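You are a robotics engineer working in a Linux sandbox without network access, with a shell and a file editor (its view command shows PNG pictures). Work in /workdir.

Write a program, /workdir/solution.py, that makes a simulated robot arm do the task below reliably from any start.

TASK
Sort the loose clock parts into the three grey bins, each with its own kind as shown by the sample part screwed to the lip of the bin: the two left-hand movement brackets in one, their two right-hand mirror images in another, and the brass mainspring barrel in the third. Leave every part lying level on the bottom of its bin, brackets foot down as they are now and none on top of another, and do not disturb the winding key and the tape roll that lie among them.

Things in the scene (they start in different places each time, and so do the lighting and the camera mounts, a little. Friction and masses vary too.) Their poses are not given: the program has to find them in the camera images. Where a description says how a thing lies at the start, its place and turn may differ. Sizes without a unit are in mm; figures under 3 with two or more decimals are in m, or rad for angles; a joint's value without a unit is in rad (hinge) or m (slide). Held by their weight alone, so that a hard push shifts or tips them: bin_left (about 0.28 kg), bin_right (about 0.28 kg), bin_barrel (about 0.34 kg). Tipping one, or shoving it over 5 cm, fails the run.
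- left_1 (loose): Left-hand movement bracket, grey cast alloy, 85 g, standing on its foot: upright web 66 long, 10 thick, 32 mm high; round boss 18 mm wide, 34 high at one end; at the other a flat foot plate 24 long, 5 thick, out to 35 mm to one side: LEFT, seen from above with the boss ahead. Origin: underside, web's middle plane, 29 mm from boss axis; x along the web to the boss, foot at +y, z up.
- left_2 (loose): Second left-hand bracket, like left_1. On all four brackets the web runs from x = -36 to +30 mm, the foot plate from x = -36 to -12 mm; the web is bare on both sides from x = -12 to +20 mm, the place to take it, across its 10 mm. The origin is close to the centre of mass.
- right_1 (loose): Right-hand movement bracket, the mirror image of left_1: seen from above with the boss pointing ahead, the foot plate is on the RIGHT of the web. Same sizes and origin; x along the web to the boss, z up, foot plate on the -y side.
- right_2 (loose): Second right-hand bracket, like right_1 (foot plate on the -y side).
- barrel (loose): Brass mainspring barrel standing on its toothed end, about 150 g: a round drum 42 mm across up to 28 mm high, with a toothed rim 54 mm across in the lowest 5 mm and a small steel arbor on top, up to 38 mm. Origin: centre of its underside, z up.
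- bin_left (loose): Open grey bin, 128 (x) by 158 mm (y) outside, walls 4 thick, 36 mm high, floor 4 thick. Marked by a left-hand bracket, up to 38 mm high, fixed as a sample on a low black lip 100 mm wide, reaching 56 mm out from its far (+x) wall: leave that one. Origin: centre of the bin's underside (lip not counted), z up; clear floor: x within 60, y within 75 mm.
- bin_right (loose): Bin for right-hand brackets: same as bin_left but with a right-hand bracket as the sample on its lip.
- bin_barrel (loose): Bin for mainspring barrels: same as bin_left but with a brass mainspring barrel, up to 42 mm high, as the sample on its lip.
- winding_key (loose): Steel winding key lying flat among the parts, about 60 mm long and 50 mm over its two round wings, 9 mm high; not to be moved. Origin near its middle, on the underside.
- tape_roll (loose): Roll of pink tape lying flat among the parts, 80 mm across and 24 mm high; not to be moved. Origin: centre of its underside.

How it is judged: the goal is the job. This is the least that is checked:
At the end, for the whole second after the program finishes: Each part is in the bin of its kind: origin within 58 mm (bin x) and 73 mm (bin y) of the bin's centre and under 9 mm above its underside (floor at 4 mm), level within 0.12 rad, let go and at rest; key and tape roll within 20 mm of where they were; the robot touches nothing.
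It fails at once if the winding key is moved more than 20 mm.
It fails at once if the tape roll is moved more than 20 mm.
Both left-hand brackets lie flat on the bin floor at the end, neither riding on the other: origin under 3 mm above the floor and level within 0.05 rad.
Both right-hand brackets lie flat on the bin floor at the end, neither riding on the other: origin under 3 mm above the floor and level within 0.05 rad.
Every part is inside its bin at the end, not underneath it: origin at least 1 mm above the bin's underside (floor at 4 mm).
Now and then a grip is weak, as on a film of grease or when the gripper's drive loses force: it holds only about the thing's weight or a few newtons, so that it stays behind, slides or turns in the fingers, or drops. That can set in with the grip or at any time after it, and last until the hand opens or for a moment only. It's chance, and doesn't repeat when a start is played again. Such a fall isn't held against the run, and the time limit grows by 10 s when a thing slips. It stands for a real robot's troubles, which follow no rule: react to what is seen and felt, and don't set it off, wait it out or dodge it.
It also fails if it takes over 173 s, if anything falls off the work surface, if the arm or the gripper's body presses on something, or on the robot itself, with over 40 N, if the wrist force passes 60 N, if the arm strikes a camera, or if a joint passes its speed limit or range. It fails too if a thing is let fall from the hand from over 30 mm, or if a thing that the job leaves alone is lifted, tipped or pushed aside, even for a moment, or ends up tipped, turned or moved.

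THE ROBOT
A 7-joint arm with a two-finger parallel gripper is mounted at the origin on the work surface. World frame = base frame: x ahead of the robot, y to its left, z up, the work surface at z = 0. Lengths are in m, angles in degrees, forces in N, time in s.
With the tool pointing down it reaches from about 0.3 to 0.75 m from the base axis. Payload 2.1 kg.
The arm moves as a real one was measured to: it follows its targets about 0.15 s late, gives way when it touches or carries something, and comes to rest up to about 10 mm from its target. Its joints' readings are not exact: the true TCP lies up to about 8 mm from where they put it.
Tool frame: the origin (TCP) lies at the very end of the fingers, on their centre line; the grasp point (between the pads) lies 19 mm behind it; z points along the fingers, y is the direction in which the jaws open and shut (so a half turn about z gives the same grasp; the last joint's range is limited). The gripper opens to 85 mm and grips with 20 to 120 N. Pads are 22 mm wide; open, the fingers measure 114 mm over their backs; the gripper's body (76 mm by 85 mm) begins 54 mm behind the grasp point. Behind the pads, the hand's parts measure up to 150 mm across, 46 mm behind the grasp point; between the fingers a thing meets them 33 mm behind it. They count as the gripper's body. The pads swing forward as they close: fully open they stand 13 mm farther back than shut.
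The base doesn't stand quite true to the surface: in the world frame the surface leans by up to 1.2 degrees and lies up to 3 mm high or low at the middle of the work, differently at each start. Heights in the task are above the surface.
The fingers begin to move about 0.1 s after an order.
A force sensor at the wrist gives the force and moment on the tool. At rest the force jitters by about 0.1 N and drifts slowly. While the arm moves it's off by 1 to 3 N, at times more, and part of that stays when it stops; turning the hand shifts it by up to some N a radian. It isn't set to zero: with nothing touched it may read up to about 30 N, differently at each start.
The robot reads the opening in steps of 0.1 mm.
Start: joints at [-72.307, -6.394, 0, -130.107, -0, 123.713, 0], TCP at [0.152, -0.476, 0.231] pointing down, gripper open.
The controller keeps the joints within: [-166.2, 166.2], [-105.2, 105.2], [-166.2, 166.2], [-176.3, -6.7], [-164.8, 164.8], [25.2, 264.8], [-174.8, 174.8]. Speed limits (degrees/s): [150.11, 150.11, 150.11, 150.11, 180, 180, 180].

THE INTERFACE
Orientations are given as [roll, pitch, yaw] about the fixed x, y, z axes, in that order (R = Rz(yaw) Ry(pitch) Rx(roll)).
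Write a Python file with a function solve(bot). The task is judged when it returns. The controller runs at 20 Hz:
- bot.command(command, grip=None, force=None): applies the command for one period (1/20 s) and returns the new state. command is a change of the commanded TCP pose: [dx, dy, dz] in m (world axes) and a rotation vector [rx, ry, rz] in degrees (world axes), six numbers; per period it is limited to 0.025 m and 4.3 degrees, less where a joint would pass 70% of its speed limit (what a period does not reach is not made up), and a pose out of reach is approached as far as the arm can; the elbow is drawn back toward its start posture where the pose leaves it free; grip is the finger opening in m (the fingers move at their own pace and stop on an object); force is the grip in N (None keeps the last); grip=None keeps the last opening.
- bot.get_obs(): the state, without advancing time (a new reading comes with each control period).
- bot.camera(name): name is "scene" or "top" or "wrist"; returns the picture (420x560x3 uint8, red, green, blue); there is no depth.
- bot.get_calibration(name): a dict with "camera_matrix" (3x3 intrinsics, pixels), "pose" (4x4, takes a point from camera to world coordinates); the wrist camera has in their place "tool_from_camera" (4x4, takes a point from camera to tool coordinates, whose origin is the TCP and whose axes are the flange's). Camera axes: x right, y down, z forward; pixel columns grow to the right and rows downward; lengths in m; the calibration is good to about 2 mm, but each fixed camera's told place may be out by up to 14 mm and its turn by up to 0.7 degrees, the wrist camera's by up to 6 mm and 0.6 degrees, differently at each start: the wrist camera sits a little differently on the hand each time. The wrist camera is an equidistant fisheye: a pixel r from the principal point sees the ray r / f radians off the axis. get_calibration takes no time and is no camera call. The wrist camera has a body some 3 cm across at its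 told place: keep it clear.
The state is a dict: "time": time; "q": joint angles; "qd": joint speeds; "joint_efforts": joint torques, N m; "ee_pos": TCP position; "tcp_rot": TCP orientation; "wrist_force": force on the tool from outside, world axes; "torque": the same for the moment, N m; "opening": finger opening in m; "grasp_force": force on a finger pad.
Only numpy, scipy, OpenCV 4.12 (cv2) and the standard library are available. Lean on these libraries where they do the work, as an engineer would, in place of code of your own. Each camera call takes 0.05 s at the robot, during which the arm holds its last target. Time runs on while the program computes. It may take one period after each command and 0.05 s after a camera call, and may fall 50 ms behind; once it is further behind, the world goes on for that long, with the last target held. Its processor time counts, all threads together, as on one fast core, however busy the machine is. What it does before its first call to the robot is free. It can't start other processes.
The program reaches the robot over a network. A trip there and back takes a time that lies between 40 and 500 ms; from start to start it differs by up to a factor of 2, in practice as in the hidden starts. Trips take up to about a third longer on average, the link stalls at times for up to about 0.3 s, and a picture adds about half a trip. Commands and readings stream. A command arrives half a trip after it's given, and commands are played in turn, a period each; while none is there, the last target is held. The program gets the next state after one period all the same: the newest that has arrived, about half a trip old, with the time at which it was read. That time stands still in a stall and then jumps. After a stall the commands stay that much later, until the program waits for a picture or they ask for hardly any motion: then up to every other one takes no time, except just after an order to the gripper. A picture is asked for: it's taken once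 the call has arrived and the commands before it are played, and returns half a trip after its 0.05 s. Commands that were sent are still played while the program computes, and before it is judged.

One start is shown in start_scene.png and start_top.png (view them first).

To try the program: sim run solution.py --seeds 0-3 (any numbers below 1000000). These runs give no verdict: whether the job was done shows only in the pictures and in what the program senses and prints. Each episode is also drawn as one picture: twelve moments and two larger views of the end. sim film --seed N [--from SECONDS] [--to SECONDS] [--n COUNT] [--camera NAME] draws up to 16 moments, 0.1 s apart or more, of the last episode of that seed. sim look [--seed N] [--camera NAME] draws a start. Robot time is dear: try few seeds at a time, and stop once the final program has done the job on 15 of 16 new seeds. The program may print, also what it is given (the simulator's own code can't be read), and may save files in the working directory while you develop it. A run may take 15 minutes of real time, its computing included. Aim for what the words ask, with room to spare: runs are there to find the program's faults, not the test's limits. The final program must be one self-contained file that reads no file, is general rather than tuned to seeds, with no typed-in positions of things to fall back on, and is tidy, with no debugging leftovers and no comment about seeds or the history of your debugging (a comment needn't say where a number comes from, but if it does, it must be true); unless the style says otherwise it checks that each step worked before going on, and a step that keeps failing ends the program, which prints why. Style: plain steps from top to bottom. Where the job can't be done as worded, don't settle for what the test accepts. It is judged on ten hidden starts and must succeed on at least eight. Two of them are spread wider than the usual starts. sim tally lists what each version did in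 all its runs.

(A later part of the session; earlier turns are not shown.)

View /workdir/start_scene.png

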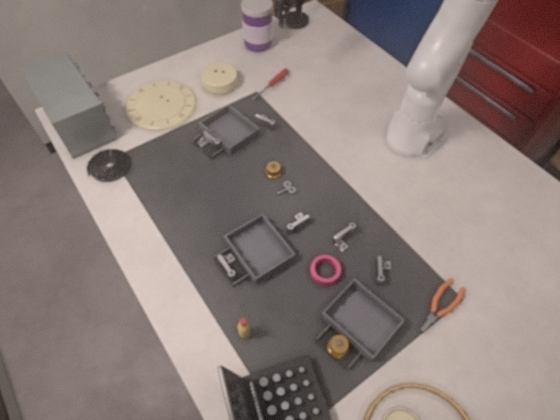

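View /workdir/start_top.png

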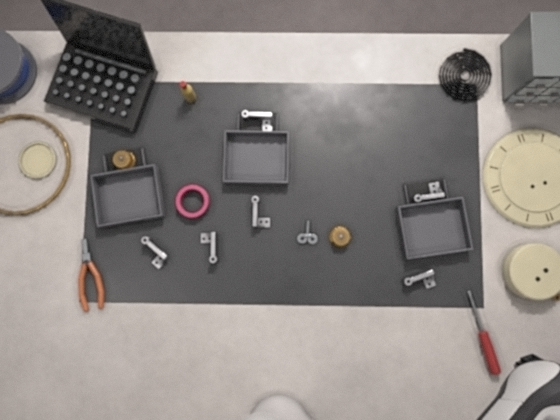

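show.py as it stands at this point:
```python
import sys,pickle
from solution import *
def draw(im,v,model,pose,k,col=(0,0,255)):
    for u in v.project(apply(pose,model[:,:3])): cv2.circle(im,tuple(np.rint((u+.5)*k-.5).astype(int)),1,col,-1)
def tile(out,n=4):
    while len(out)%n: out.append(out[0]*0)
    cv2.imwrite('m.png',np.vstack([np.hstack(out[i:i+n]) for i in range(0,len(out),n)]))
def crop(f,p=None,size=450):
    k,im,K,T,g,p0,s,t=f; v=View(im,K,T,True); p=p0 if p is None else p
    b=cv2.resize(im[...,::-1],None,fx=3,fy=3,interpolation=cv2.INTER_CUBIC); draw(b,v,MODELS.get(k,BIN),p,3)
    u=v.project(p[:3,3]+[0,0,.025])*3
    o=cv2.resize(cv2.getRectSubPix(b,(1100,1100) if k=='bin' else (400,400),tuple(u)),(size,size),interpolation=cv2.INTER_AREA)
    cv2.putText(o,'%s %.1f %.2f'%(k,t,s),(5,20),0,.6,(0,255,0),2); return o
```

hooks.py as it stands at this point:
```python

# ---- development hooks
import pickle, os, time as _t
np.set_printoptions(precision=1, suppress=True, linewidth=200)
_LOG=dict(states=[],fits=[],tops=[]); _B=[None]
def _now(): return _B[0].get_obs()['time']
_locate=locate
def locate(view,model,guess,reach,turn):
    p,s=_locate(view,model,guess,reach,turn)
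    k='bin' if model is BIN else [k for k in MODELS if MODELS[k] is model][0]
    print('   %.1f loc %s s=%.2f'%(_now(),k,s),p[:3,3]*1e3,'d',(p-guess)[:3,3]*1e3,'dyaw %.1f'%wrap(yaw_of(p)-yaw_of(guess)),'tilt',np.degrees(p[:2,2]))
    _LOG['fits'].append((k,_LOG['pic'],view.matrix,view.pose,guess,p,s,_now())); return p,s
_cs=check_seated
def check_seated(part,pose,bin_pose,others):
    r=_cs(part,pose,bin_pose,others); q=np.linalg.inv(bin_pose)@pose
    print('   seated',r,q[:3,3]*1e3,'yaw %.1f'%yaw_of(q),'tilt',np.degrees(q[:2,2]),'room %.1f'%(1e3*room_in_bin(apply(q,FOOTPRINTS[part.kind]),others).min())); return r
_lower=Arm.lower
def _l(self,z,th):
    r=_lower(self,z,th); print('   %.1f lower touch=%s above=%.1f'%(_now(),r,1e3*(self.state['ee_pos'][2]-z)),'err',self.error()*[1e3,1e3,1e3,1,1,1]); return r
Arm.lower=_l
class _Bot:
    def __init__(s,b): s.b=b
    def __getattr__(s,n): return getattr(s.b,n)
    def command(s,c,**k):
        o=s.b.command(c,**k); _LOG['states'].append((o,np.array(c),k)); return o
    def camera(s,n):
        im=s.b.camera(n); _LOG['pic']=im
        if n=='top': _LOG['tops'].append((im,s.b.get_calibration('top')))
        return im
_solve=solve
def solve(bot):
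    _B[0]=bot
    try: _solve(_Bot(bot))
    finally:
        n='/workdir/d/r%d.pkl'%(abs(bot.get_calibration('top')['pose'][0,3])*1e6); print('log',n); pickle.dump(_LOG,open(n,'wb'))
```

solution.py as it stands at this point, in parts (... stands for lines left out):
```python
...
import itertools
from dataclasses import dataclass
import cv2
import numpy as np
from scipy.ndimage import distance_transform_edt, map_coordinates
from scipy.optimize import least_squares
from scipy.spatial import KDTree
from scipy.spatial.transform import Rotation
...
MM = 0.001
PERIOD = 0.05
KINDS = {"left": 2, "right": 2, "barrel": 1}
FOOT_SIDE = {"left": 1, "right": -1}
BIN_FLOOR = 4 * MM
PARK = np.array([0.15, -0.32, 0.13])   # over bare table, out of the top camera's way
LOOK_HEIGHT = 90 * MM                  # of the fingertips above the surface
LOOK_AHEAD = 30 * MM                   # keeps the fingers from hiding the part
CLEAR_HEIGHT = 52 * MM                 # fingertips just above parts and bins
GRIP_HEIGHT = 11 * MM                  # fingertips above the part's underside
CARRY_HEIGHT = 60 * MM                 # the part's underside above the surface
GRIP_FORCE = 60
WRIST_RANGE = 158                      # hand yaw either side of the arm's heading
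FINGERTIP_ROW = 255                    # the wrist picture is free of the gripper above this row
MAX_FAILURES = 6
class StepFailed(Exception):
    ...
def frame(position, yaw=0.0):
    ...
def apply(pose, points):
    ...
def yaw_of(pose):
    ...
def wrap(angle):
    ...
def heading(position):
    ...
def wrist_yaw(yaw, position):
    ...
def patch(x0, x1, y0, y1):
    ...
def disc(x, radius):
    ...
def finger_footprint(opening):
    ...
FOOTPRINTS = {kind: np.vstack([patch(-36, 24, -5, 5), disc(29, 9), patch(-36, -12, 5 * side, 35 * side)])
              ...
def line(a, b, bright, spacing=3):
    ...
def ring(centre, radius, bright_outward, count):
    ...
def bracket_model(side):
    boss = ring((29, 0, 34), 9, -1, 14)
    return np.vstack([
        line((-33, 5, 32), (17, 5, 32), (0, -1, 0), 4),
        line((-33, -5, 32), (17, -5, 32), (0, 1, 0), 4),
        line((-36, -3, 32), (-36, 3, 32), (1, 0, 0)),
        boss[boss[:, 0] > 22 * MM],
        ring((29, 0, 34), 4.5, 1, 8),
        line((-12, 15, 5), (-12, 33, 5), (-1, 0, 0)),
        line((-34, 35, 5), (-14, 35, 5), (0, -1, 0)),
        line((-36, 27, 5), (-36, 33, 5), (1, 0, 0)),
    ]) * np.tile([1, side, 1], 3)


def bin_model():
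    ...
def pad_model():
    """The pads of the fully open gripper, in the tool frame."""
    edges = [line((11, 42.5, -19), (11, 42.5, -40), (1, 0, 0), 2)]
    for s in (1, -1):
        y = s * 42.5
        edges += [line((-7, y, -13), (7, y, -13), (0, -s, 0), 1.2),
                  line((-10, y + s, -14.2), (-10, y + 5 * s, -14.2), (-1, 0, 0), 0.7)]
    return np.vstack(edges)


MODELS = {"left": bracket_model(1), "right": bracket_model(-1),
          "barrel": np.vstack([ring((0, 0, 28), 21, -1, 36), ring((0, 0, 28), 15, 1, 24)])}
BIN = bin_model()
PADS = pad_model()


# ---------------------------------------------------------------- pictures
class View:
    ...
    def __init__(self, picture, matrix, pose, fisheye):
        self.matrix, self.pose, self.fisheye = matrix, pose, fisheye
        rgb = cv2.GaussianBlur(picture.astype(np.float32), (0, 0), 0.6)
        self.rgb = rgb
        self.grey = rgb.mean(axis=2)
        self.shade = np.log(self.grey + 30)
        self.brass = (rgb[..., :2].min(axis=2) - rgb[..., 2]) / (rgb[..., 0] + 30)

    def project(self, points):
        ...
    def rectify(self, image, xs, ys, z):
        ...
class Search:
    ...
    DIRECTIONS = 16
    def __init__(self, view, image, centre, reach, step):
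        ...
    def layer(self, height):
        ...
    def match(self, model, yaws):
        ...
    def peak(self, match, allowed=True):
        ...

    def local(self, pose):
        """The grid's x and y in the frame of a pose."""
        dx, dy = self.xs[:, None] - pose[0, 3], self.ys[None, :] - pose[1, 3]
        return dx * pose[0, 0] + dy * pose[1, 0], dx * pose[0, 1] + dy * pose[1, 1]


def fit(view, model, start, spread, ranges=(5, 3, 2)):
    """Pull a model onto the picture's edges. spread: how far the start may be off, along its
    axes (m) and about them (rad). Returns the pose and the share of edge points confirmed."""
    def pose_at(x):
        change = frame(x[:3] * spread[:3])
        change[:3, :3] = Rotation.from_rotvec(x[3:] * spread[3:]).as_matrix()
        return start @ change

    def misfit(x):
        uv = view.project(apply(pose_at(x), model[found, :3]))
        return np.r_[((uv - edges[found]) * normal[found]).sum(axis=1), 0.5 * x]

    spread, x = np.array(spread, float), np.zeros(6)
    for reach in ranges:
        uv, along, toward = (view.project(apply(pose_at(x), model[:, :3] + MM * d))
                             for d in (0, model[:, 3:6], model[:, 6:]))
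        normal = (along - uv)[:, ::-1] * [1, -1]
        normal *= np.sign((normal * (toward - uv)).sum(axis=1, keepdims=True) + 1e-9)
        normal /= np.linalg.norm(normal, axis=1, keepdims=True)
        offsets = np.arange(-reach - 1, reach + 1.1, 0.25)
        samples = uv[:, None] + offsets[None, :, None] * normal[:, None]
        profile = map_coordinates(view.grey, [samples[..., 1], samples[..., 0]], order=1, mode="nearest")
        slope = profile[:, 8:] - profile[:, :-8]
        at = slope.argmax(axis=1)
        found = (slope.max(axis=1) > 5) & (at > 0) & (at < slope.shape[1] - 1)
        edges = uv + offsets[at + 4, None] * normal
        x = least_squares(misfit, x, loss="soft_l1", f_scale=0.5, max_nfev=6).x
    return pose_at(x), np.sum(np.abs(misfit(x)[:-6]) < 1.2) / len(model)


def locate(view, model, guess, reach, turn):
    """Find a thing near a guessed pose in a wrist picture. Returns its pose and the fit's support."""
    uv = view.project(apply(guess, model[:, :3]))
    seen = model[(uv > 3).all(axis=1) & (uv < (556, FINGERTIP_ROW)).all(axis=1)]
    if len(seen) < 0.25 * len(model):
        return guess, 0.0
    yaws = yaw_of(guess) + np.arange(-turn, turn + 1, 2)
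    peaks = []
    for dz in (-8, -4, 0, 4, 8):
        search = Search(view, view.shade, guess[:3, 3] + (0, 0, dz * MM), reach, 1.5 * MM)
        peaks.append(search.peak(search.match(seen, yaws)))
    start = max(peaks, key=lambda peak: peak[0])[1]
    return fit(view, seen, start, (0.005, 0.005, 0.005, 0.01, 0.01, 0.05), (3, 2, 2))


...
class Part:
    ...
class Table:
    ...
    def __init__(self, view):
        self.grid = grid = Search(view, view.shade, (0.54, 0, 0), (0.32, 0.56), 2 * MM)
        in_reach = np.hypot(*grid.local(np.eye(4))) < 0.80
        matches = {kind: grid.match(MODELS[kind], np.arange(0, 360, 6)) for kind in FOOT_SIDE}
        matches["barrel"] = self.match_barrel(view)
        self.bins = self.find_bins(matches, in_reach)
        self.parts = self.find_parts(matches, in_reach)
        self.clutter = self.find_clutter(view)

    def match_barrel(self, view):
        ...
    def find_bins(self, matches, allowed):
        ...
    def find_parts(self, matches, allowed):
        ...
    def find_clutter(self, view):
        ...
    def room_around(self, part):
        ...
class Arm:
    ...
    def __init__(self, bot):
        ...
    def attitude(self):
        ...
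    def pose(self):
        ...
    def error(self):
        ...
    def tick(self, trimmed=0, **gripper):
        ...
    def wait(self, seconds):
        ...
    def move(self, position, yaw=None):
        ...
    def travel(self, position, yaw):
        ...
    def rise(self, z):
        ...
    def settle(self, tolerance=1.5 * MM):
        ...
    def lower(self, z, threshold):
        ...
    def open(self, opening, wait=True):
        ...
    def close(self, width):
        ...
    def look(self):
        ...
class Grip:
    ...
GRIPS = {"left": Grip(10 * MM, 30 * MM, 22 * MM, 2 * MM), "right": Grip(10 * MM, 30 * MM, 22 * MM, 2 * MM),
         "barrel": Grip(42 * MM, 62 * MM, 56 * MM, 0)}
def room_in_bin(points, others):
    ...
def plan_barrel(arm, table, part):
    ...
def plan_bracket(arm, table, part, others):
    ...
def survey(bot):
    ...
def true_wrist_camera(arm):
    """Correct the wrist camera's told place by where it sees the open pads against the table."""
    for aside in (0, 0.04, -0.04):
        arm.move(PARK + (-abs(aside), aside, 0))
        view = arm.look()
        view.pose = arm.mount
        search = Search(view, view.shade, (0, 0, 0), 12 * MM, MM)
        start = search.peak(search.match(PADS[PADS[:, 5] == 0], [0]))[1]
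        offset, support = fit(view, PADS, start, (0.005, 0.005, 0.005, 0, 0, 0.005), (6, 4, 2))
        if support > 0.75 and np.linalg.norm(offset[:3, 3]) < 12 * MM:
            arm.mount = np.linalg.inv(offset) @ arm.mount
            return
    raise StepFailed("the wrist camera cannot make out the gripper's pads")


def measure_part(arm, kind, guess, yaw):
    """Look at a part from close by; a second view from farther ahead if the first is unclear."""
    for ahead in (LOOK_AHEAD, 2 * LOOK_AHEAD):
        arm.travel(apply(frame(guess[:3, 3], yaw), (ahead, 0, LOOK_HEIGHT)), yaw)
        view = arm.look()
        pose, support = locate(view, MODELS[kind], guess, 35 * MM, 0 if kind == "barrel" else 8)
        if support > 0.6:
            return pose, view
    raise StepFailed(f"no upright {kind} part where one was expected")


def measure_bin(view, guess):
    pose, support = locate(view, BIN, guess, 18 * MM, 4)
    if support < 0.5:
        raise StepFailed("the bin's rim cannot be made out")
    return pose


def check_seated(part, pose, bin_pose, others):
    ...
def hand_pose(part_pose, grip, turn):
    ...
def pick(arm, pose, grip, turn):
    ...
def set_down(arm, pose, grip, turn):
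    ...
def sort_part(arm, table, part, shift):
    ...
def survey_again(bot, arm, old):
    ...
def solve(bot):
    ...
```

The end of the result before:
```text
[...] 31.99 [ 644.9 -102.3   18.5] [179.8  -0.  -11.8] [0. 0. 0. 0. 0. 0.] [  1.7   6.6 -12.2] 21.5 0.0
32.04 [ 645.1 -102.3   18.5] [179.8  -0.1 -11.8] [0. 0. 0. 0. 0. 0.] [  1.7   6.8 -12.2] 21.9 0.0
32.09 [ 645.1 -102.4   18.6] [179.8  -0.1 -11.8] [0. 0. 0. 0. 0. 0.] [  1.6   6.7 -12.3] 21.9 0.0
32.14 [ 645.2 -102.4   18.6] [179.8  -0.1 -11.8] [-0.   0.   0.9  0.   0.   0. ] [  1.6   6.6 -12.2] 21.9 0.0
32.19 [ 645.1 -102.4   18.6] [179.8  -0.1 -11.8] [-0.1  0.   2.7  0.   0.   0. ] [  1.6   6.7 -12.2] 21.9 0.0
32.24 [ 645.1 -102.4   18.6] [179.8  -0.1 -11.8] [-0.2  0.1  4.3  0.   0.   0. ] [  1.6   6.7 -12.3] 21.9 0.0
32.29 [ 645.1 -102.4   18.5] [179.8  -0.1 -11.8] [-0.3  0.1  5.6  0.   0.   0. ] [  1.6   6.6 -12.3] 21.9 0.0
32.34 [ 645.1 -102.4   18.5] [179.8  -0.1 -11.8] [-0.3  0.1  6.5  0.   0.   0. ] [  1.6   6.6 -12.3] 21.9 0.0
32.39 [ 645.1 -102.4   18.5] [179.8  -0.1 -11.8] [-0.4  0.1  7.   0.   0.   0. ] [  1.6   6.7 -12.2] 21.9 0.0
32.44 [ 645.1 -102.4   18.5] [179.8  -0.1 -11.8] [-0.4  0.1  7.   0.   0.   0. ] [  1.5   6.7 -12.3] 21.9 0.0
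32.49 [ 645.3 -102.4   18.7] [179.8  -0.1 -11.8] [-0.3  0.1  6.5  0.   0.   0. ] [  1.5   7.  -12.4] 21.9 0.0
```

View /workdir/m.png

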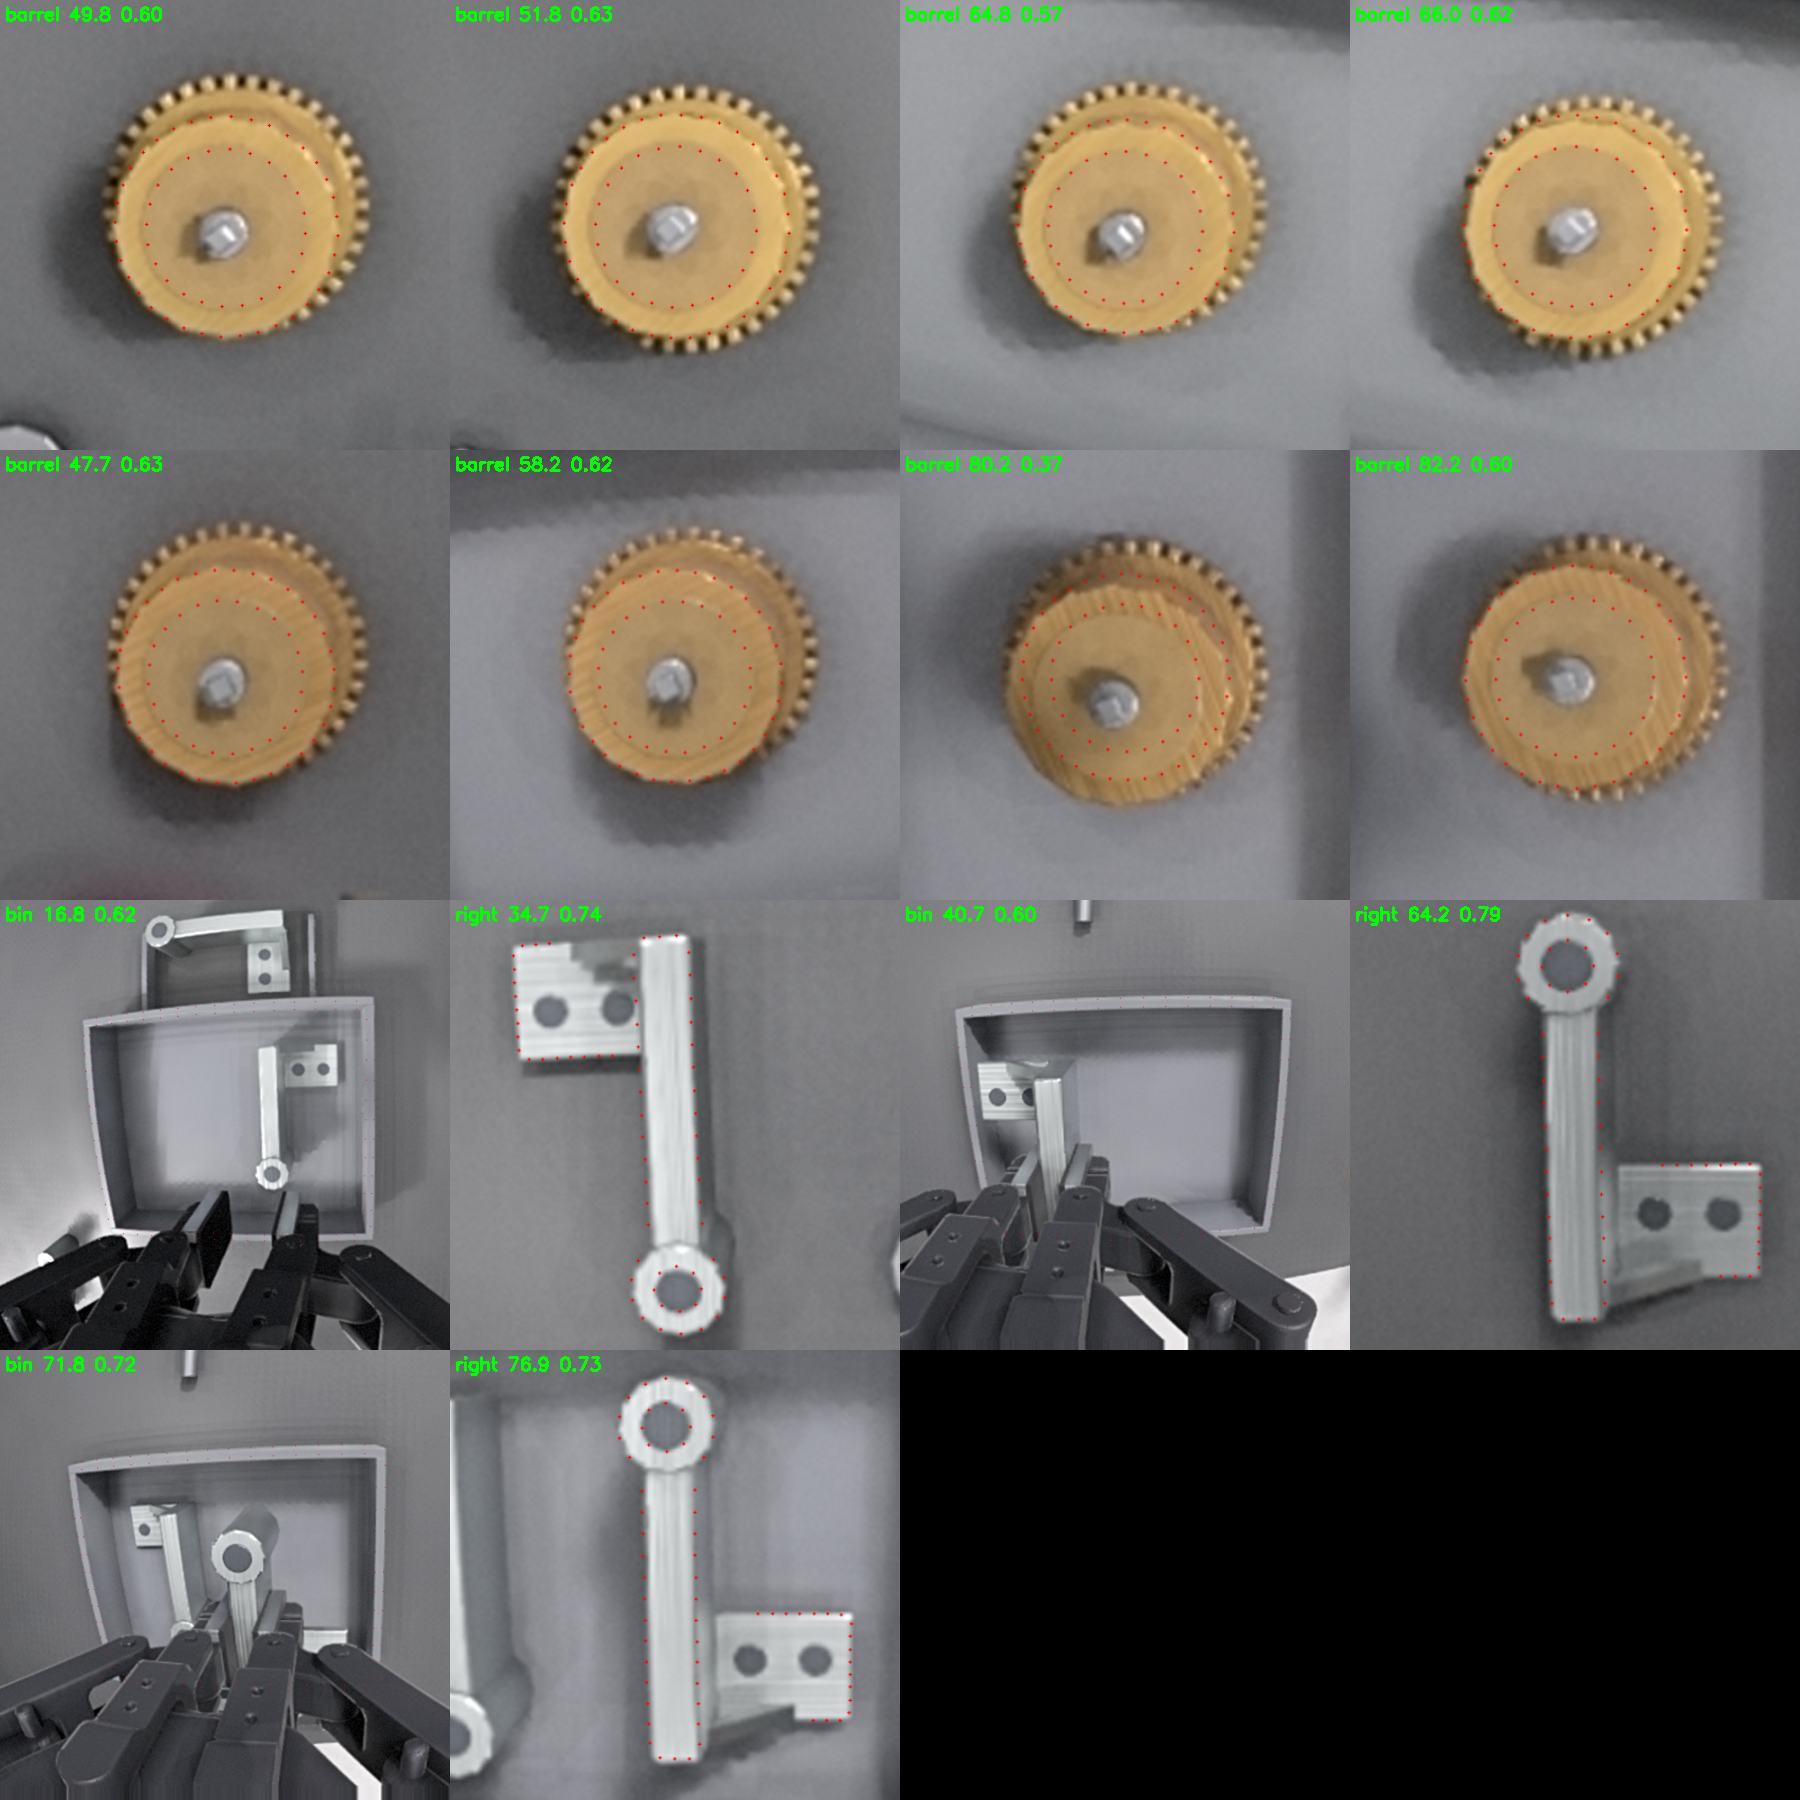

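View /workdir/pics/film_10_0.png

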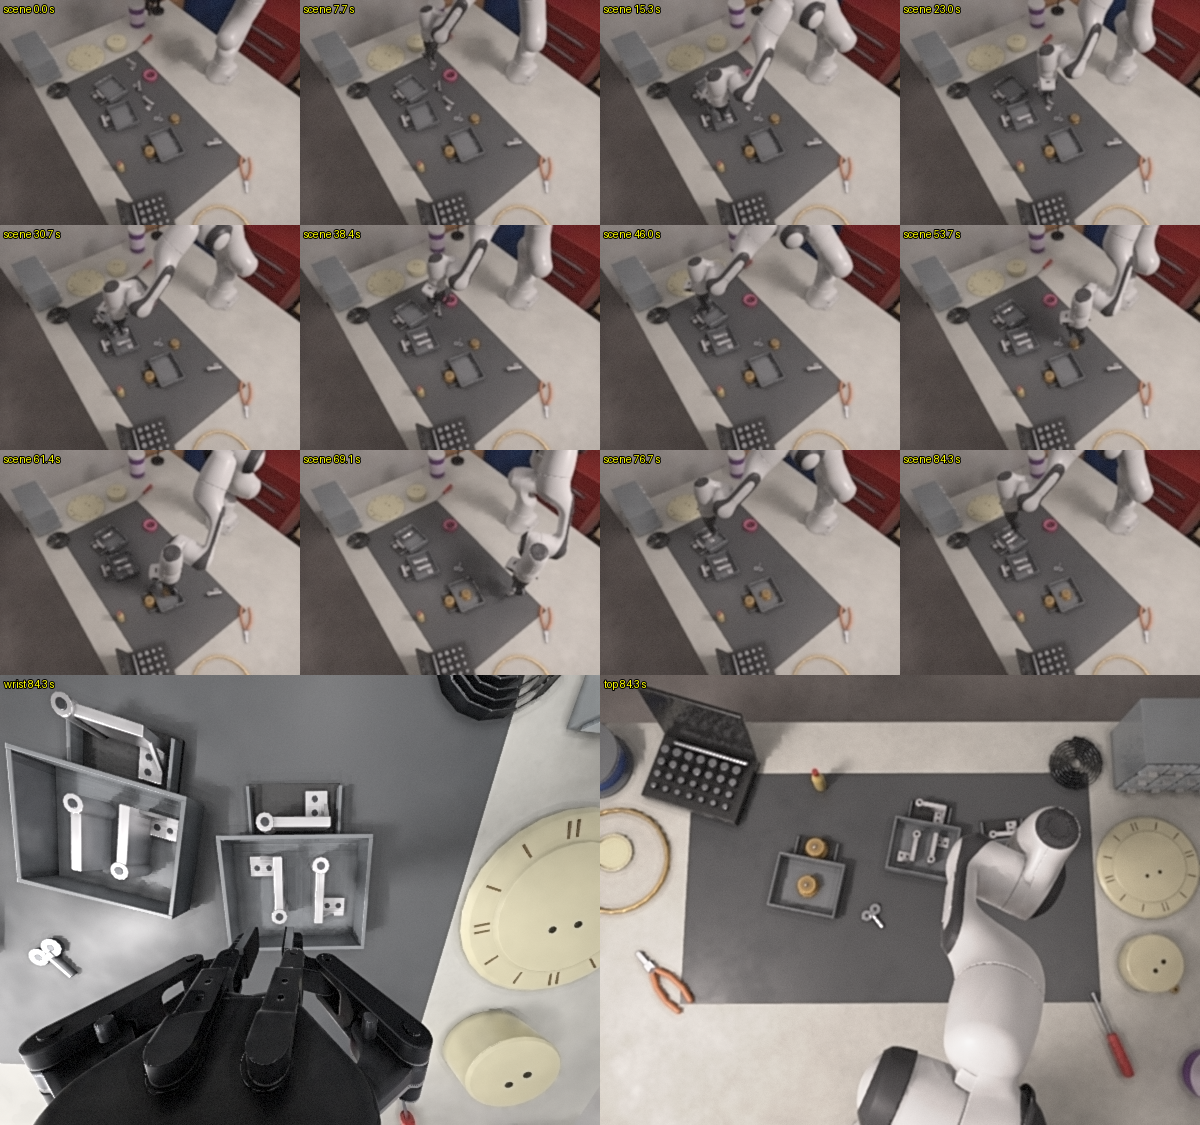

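```bash
cd /workdir; cat > t4.py <<'E'
from show import *
np.set_printoptions(precision=1,suppress=True,linewidth=220)
F=[f for n in ('379701','371546') for f in pickle.load(open('d/r%s.pkl'%n,'rb'))['fits']]
def resid(v,model,pose,img):
    uv, along, toward = (v.project(apply(pose, model[:, :3] + MM * d)) for d in (0, model[:, 3:6], model[:, 6:]))
    n = (along - uv)[:, ::-1] * [1, -1]; n *= np.sign((n * (toward - uv)).sum(axis=1, keepdims=True)); n /= np.linalg.norm(n, axis=1, keepdims=True)
    o=np.arange(-4,4.1,.25); s=uv[:,None]+o[None,:,None]*n[:,None]
    p=map_coordinates(img,[s[...,1],s[...,0]],order=1); sl=p[:,8:]-p[:,:-8]
    return o[sl.argmax(1)+4],sl.max(1)
idx=np.cumsum([13,13,3,11,8,7,8,3])
print(len(MODELS['left']))
for f in F:
    k,im,K,T,g,p,s,t=f
    if k in FOOT_SIDE:
        v=View(im,K,T,True); r,sl=resid(v,MODELS[k],p,v.grey)
        print(k,round(t,1),round(s,2),np.array([np.median(a) for a in np.split(r,idx[:-1])]),np.array([np.median(a) for a in np.split(sl,idx[:-1])]).round())
tile([crop(f,size=900) for f in F if (f[0]=='right' and f[6]<.8) or (f[0]=='bin' and f[6]<.62)],2)
E
python3 t4.py
```

View /workdir/m.png

```text
66
left 5.8 0.85 [ 0.2  1.5 -0.2  0.5 -0.5  0.   0.  -0.2] [ 92.  85. 105. 101.  92. 124.  91. 128.]
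left 17.9 0.86 [ 1.   0.2 -0.2  0.2 -0.4  0.5  0.   0. ] [ 42.  89.  98.  73.  99. 102.  97.  84.]
left 21.7 0.89 [ 1.   0.5 -0.8  0.5 -0.2  0.  -0.2  0. ] [ 90. 115. 110.  78.  86. 120.  84.  95.]
left 34.4 0.97 [ 0.5  0.2 -1.   0.5 -0.2  0.  -0.1  0.2] [96. 54. 68. 68. 98. 80. 95. 91.]
right 36.6 0.97 [ 0.5  0.5 -0.2  0.2 -0.5  0.2 -0.1  0.2] [ 96.  86. 114.  72.  88.  84. 109. 109.]
right 47.4 0.97 [ 0.8  0.5 -0.2  0.  -0.4  0.5 -0.1  0.8] [86. 52. 77. 76. 91. 80. 93. 81.]
right 68.2 0.86 [ 1.   0.8 -0.8  0.5 -0.2  0.5  0.   0.5] [112.  84.  95.  84.  93. 110.  85.  84.]
right 82.9 1.0 [ 0.5  0.5  0.   0.5 -0.1  0.5  0.   0.8] [ 89. 108.  98.  71.  97.  81.  95.  80.]
left 5.7 0.91 [ 0.5  0.8 -0.5  0.5 -0.1  0.2  0.1  0.2] [ 98.  80.  88.  49.  58.  62. 105.  83.]
left 16.8 0.86 [ 0.8  1.   0.   0.2 -0.2  0.5  0.   0. ] [90. 73. 57. 81. 75. 51. 84. 85.]
left 21.6 0.85 [ 0.5  1.8 -0.2  0.5 -0.4  0.2  0.   0.2] [ 72. 112.  65.  85.  75.  96.  67.  92.]
left 32.5 0.82 [ 0.8  1.8  0.   0.5 -0.1  0.5  0.   0.2] [50. 90. 77. 61. 71. 78. 79. 73.]
right 34.7 0.74 [ 1.8  0.5 -0.5  0.5 -0.4  0.2  0.   0. ] [ 80.  87.  96.  83.  80. 111.  79.  81.]
right 45.5 0.82 [ 1.5  1.  -0.2  0.5 -0.4  0.5  0.   0.5] [78. 56. 95. 65. 71. 95. 77. 97.]
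right 64.2 0.79 [ 2.2  0.5 -0.5  0.5  0.2  0.   0.   0. ] [39. 84. 78. 63. 60. 92. 51. 56.]
right 76.9 0.73 [ 1.2  1.  -1.5  0.5  0.2  0.2  0.   0.5] [45. 82. 90. 77. 77. 67. 59. 93.]
```

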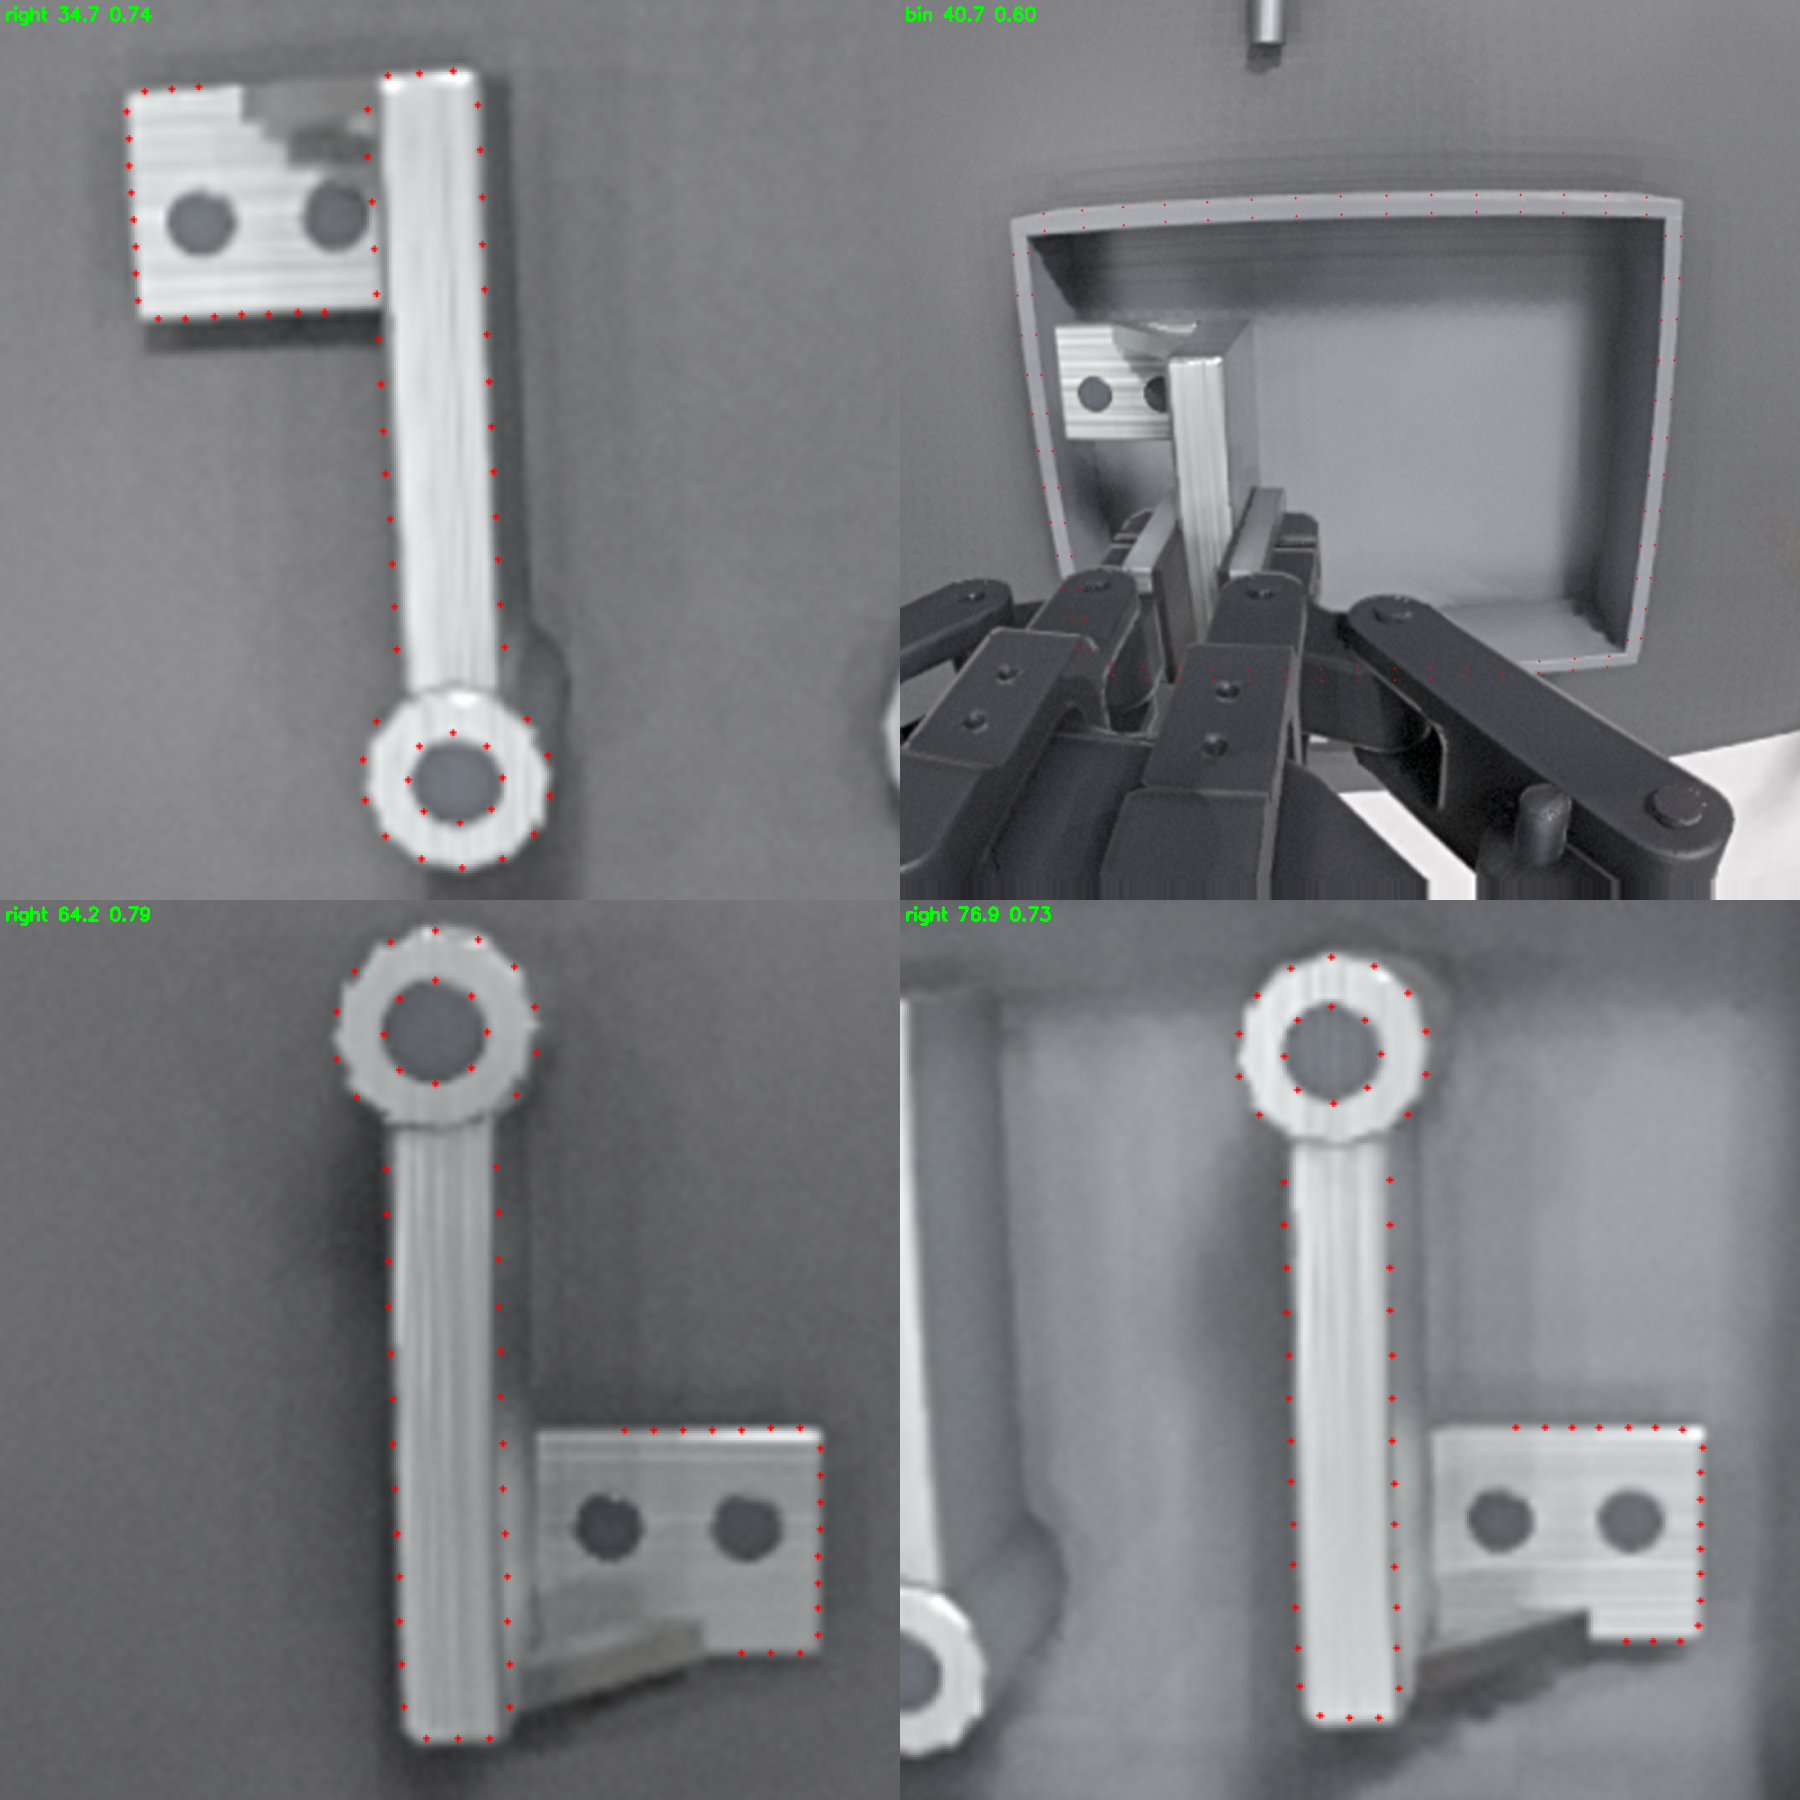

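```bash
cd /workdir; python3 - <<'E'
s=open('solution.py').read()
def rep(a,b,n=1):
    global s
    assert s.count(a)>=1,a
    s=s.replace(a,b)
rep('''    boss = ring((29, 0, 34), 9, -1, 14)
''','''    """The flat tops of web, boss and foot, inside their chamfers."""
    boss = ring((29, 0, 34), 8.7, -1, 14)
''')
rep("line((-33, 5, 32), (17, 5, 32)","line((-33, 4.5, 32), (17, 4.5, 32)")
rep("line((-33, -5, 32), (17, -5, 32)","line((-33, -4.5, 32), (17, -4.5, 32)")
rep('''        ring((29, 0, 34), 4.5, 1, 8),
''','''        ring((29, 0, 34), 4.5, 1, 8),
        ring((-22, 27, 5), 3.7, 1, 6),
''')
rep('''np.vstack([ring((0, 0, 28), 21, -1, 36), ring((0, 0, 28), 15, 1, 24)])}''','''np.vstack([ring((0, 0, 5), 26, -1, 60), ring((0, 0, 33), 4.5, 1, 12)])}''')
rep('''        self.grey = rgb.mean(axis=2)
        self.shade = np.log(self.grey + 30)
''','''        self.grey = rgb.mean(axis=2) / 120
''')
rep("view.shade, guess","image, guess"); rep("view.shade","view.grey")
rep("def fit(view, model,","def fit(view, image, model,"); rep("map_coordinates(view.grey,","map_coordinates(image,")
rep("slope.max(axis=1) > 5","slope.max(axis=1) > 0.04"); rep("max_nfev=6","ftol=1e-4")
rep("def locate(view, model,","def locate(view, image, model,"); rep("fit(view, seen","fit(view, image, seen"); rep("fit(view, PADS","fit(view, view.grey, PADS")
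rep('''locate(view, MODELS[kind], guess, 35 * MM, 0 if kind == "barrel" else 8)''','''locate(view, image, MODELS[kind], guess, 35 * MM, turn)''')
rep('''        view = arm.look()
        pose, support = locate''','''        view = arm.look()
        image, turn = (view.brass, 0) if kind == "barrel" else (view.grey, 8)
        pose, support = locate''')
rep("locate(view, BIN","locate(view, view.grey, BIN")
open('solution.py','w').write(s)
h=open('hooks.py').read().replace("view,model,guess","view,image,model,guess"); open('hooks.py','w').write(h)
E
cat > t5.py <<'E'
from show import *
import time
np.set_printoptions(precision=1,suppress=True,linewidth=220)
F=[f for n in sys.argv[1:] for f in pickle.load(open('d/r%s.pkl'%n,'rb'))['fits']]
out=[]
for f in F:
    k,im,K,T,g,p,s,t=f; v=View(im,K,T,True); t0=time.time()
    q,s2=locate(v,v.brass if k=='barrel' else v.grey,MODELS.get(k,BIN),g,.018 if k=='bin' else .035,{'barrel':0,'bin':4}.get(k,8))
    print(k,round(t,1),round(s,2),round(s2,2),p[:3,3]*1e3,q[:3,3]*1e3,np.degrees(q[:2,2]),round(time.time()-t0,2))
    if k=='barrel' and len(out)<8:
        out.append(crop(f,q)); 
        out.append(crop((k,np.dstack([np.clip(v.brass*500+30,0,255).astype(np.uint8)]*3),*f[2:]),q))
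tile(out)
E
python3 t5.py 379701 371546
```

View /workdir/m.png

```text
left 5.8 0.85 0.97 [ 388.8 -393.5    0.7] [ 388.4 -393.4    1.5] [ 1.4 -0.1] 0.08
bin 13.1 0.98 0.98 [647.  -80.5   6. ] [647.  -80.5   6. ] [-0.3  0. ] 0.02
left 17.9 0.86 0.96 [650.9 -60.6   8.7] [651.2 -60.3   9.1] [0.9 0.2] 0.06
bin 17.9 1.0 1.0 [647.4 -80.7   6.3] [647.4 -80.7   6.3] [-0.9  0.1] 0.03
left 21.7 0.89 0.97 [482.5 -73.5   0.7] [482.3 -74.4   3.1] [-1.  -0.7] 0.06
bin 29.2 0.89 0.89 [647.2 -79.9   5.3] [647.2 -79.9   5.3] [-0.4  0.2] 0.03
left 34.4 0.97 1.0 [ 649.  -105.6    4.4] [ 648.3 -105.     7. ] [-1.5  0.5] 0.06
bin 34.4 1.0 1.0 [647.3 -81.1   5.2] [647.3 -81.1   5.2] [-0.6  0.2] 0.03
right 36.6 0.97 1.0 [ 461.1 -195.4    1.5] [ 461.  -195.4    2.5] [-0.4  0.9] 0.07
bin 42.6 1.0 1.0 [ 604.5 -282.5    3.1] [ 604.5 -282.5    3.1] [-0.4 -0.2] 0.03
right 47.4 0.97 0.99 [ 611.2 -308.5    5.7] [ 611.2 -308.5    6.5] [0.2 1.1] 0.06
bin 47.4 1.0 1.0 [ 604.9 -283.     3.6] [ 604.9 -283.     3.6] [-0.6  0.2] 0.03
barrel 49.8 0.6 0.78 [429.3  99.3   0.1] [428.   99.7  14.3] [-2.6  1.4] 0.03
barrel 51.8 0.63 0.75 [428.8 100.4  -0.6] [428.6 100.7   8.3] [-1.   0.7] 0.04
bin 58.9 1.0 1.0 [561.1 195.9   8.1] [561.1 195.9   8.1] [-0.7  0. ] 0.03
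barrel 64.8 0.57 0.75 [562.  194.7   7.3] [561.5 195.4  19. ] [-2.8  1.3] 0.05
barrel 66.0 0.62 0.88 [560.6 194.8   8.5] [561.7 195.4  14.3] [-1.4  0.7] 0.05
bin 66.1 1.0 1.0 [561.5 195.6   7.7] [561.5 195.6   7.7] [-0.9  0.3] 0.04
right 68.2 0.86 0.99 [362.1 335.6   6.6] [362.1 335.7   7.5] [-0.1 -0.6] 0.09
bin 76.7 1.0 1.0 [ 603.2 -280.6    3.4] [ 603.2 -280.6    3.4] [-0.2  0. ] 0.04
right 82.9 1.0 0.97 [ 608.9 -261.9    6.1] [ 609. -262.    7.] [-1.3 -0.1] 0.09
bin 82.9 1.0 1.0 [ 603.1 -281.1    3.5] [ 603.1 -281.1    3.5] [-0.2 -0. ] 0.04
left 5.7 0.91 0.92 [ 391.6 -246.7    2.5] [ 391.5 -246.6    3.4] [ 0.4 -0.4] 0.09
bin 11.8 0.98 0.98 [ 579.7 -307.1    2.2] [ 579.7 -307.1    2.2] [0.5 0.1] 0.05
left 16.8 0.86 0.98 [ 588.9 -332.3    3.7] [ 589.1 -332.1    5.2] [-1.1 -0. ] 0.09
bin 16.8 0.62 0.62 [ 578.9 -307.     1.5] [ 578.9 -307.     1.5] [-0.4 -0. ] 0.05
left 21.6 0.85 1.0 [ 432.9 -174.3    1.8] [ 432.6 -174.6    2.8] [1.6 1.2] 0.1
bin 27.3 0.81 0.81 [ 580.3 -306.9    4.4] [ 580.3 -306.9    4.4] [0.3 0.1] 0.05
left 32.5 0.82 1.0 [ 579.1 -288.6    4. ] [ 578.9 -288.9    5.3] [1.9 1.3] 0.1
bin 32.5 1.0 1.0 [ 580.5 -307.2    3.6] [ 580.5 -307.2    3.6] [0.3 0.7] 0.05
right 34.7 0.74 1.0 [493.3 -14.8   1.3] [493.5 -15.2   1.5] [0.5 0.4] 0.1
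bin 40.7 0.6 0.6 [700.2  36.    1.1] [700.2  36.    1.1] [ 0.1 -0.1] 0.04
right 45.5 0.82 0.97 [699.1  12.5   2.7] [699.2  12.3   3.1] [1.2 0.1] 0.09
bin 45.5 1.0 1.0 [700.9  35.7   0.8] [700.9  35.7   0.8] [-0.  -0.1] 0.04
barrel 47.7 0.63 0.79 [419.1 161.7  -4.8] [417.  162.9  12.2] [-2.4  1.6] 0.06
bin 53.7 1.0 1.0 [588.8 318.8   2.7] [588.8 318.8   2.7] [ 0.  -0.1] 0.04
barrel 58.2 0.62 0.81 [587.3 317.9  -2.5] [585.9 319.7  12.5] [-2.2  1.1] 0.06
bin 58.3 1.0 1.0 [589.1 318.4   1.7] [589.1 318.4   1.7] [ 0.1 -0.2] 0.05
right 64.2 0.79 0.99 [337.2 356.1  -0.3] [336.4 356.5   1.5] [-0.4 -0.6] 0.1
bin 71.8 0.72 0.72 [698.8  36.9   2.6] [698.9  36.8   2.4] [-0.1 -0.1] 0.06
right 76.9 0.73 1.0 [701.3  57.3  -1.3] [700.7  57.5   1.1] [-0.7 -0.1] 0.1
bin 76.9 1.0 1.0 [700.4  36.2   1.8] [700.4  36.2   1.8] [0.1 0. ] 0.05
barrel 80.2 0.37 0.74 [587.4 320.4 -15.6] [585.6 319.1  12.7] [-1.7 -1.2] 0.08
barrel 82.2 0.6 0.86 [586.6 320.2  -0.8] [585.3 319.5  11.5] [-1.7 -0. ] 0.06
barrel 88.5 0.38 0.69 [585.9 322.5 -16.6] [584.9 319.7  13.5] [-2.  -1.6] 0.07
barrel 89.6 0.57 0.82 [586.1 320.3  -0.5] [584.9 319.5  12. ] [-1.5  0.3] 0.06
barrel 95.8 0.35 0.69 [586.  322.3 -16.4] [584.7 319.5  13.3] [-1.6 -1.1] 0.06
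barrel 97.0 0.57 0.82 [586.1 320.3  -0.5] [584.9 319.8  11.5] [-1.2 -0.1] 0.06
barrel 103.5 0.38 0.72 [586.  322.7 -18. ] [584.7 319.4  13.7] [-1.7 -1.2] 0.06
barrel 104.6 0.58 0.85 [586.1 320.4  -0.7] [585.  319.8  11.1] [-1.4  0.1] 0.06
barrel 111.0 0.38 0.74 [586.1 322.1 -16. ] [584.8 319.7  12.6] [-1.7 -1.2] 0.06
barrel 112.2 0.6 0.82 [586.1 320.4  -0.7] [585.1 320.   10.5] [-1.4 -0. ] 0.05
```

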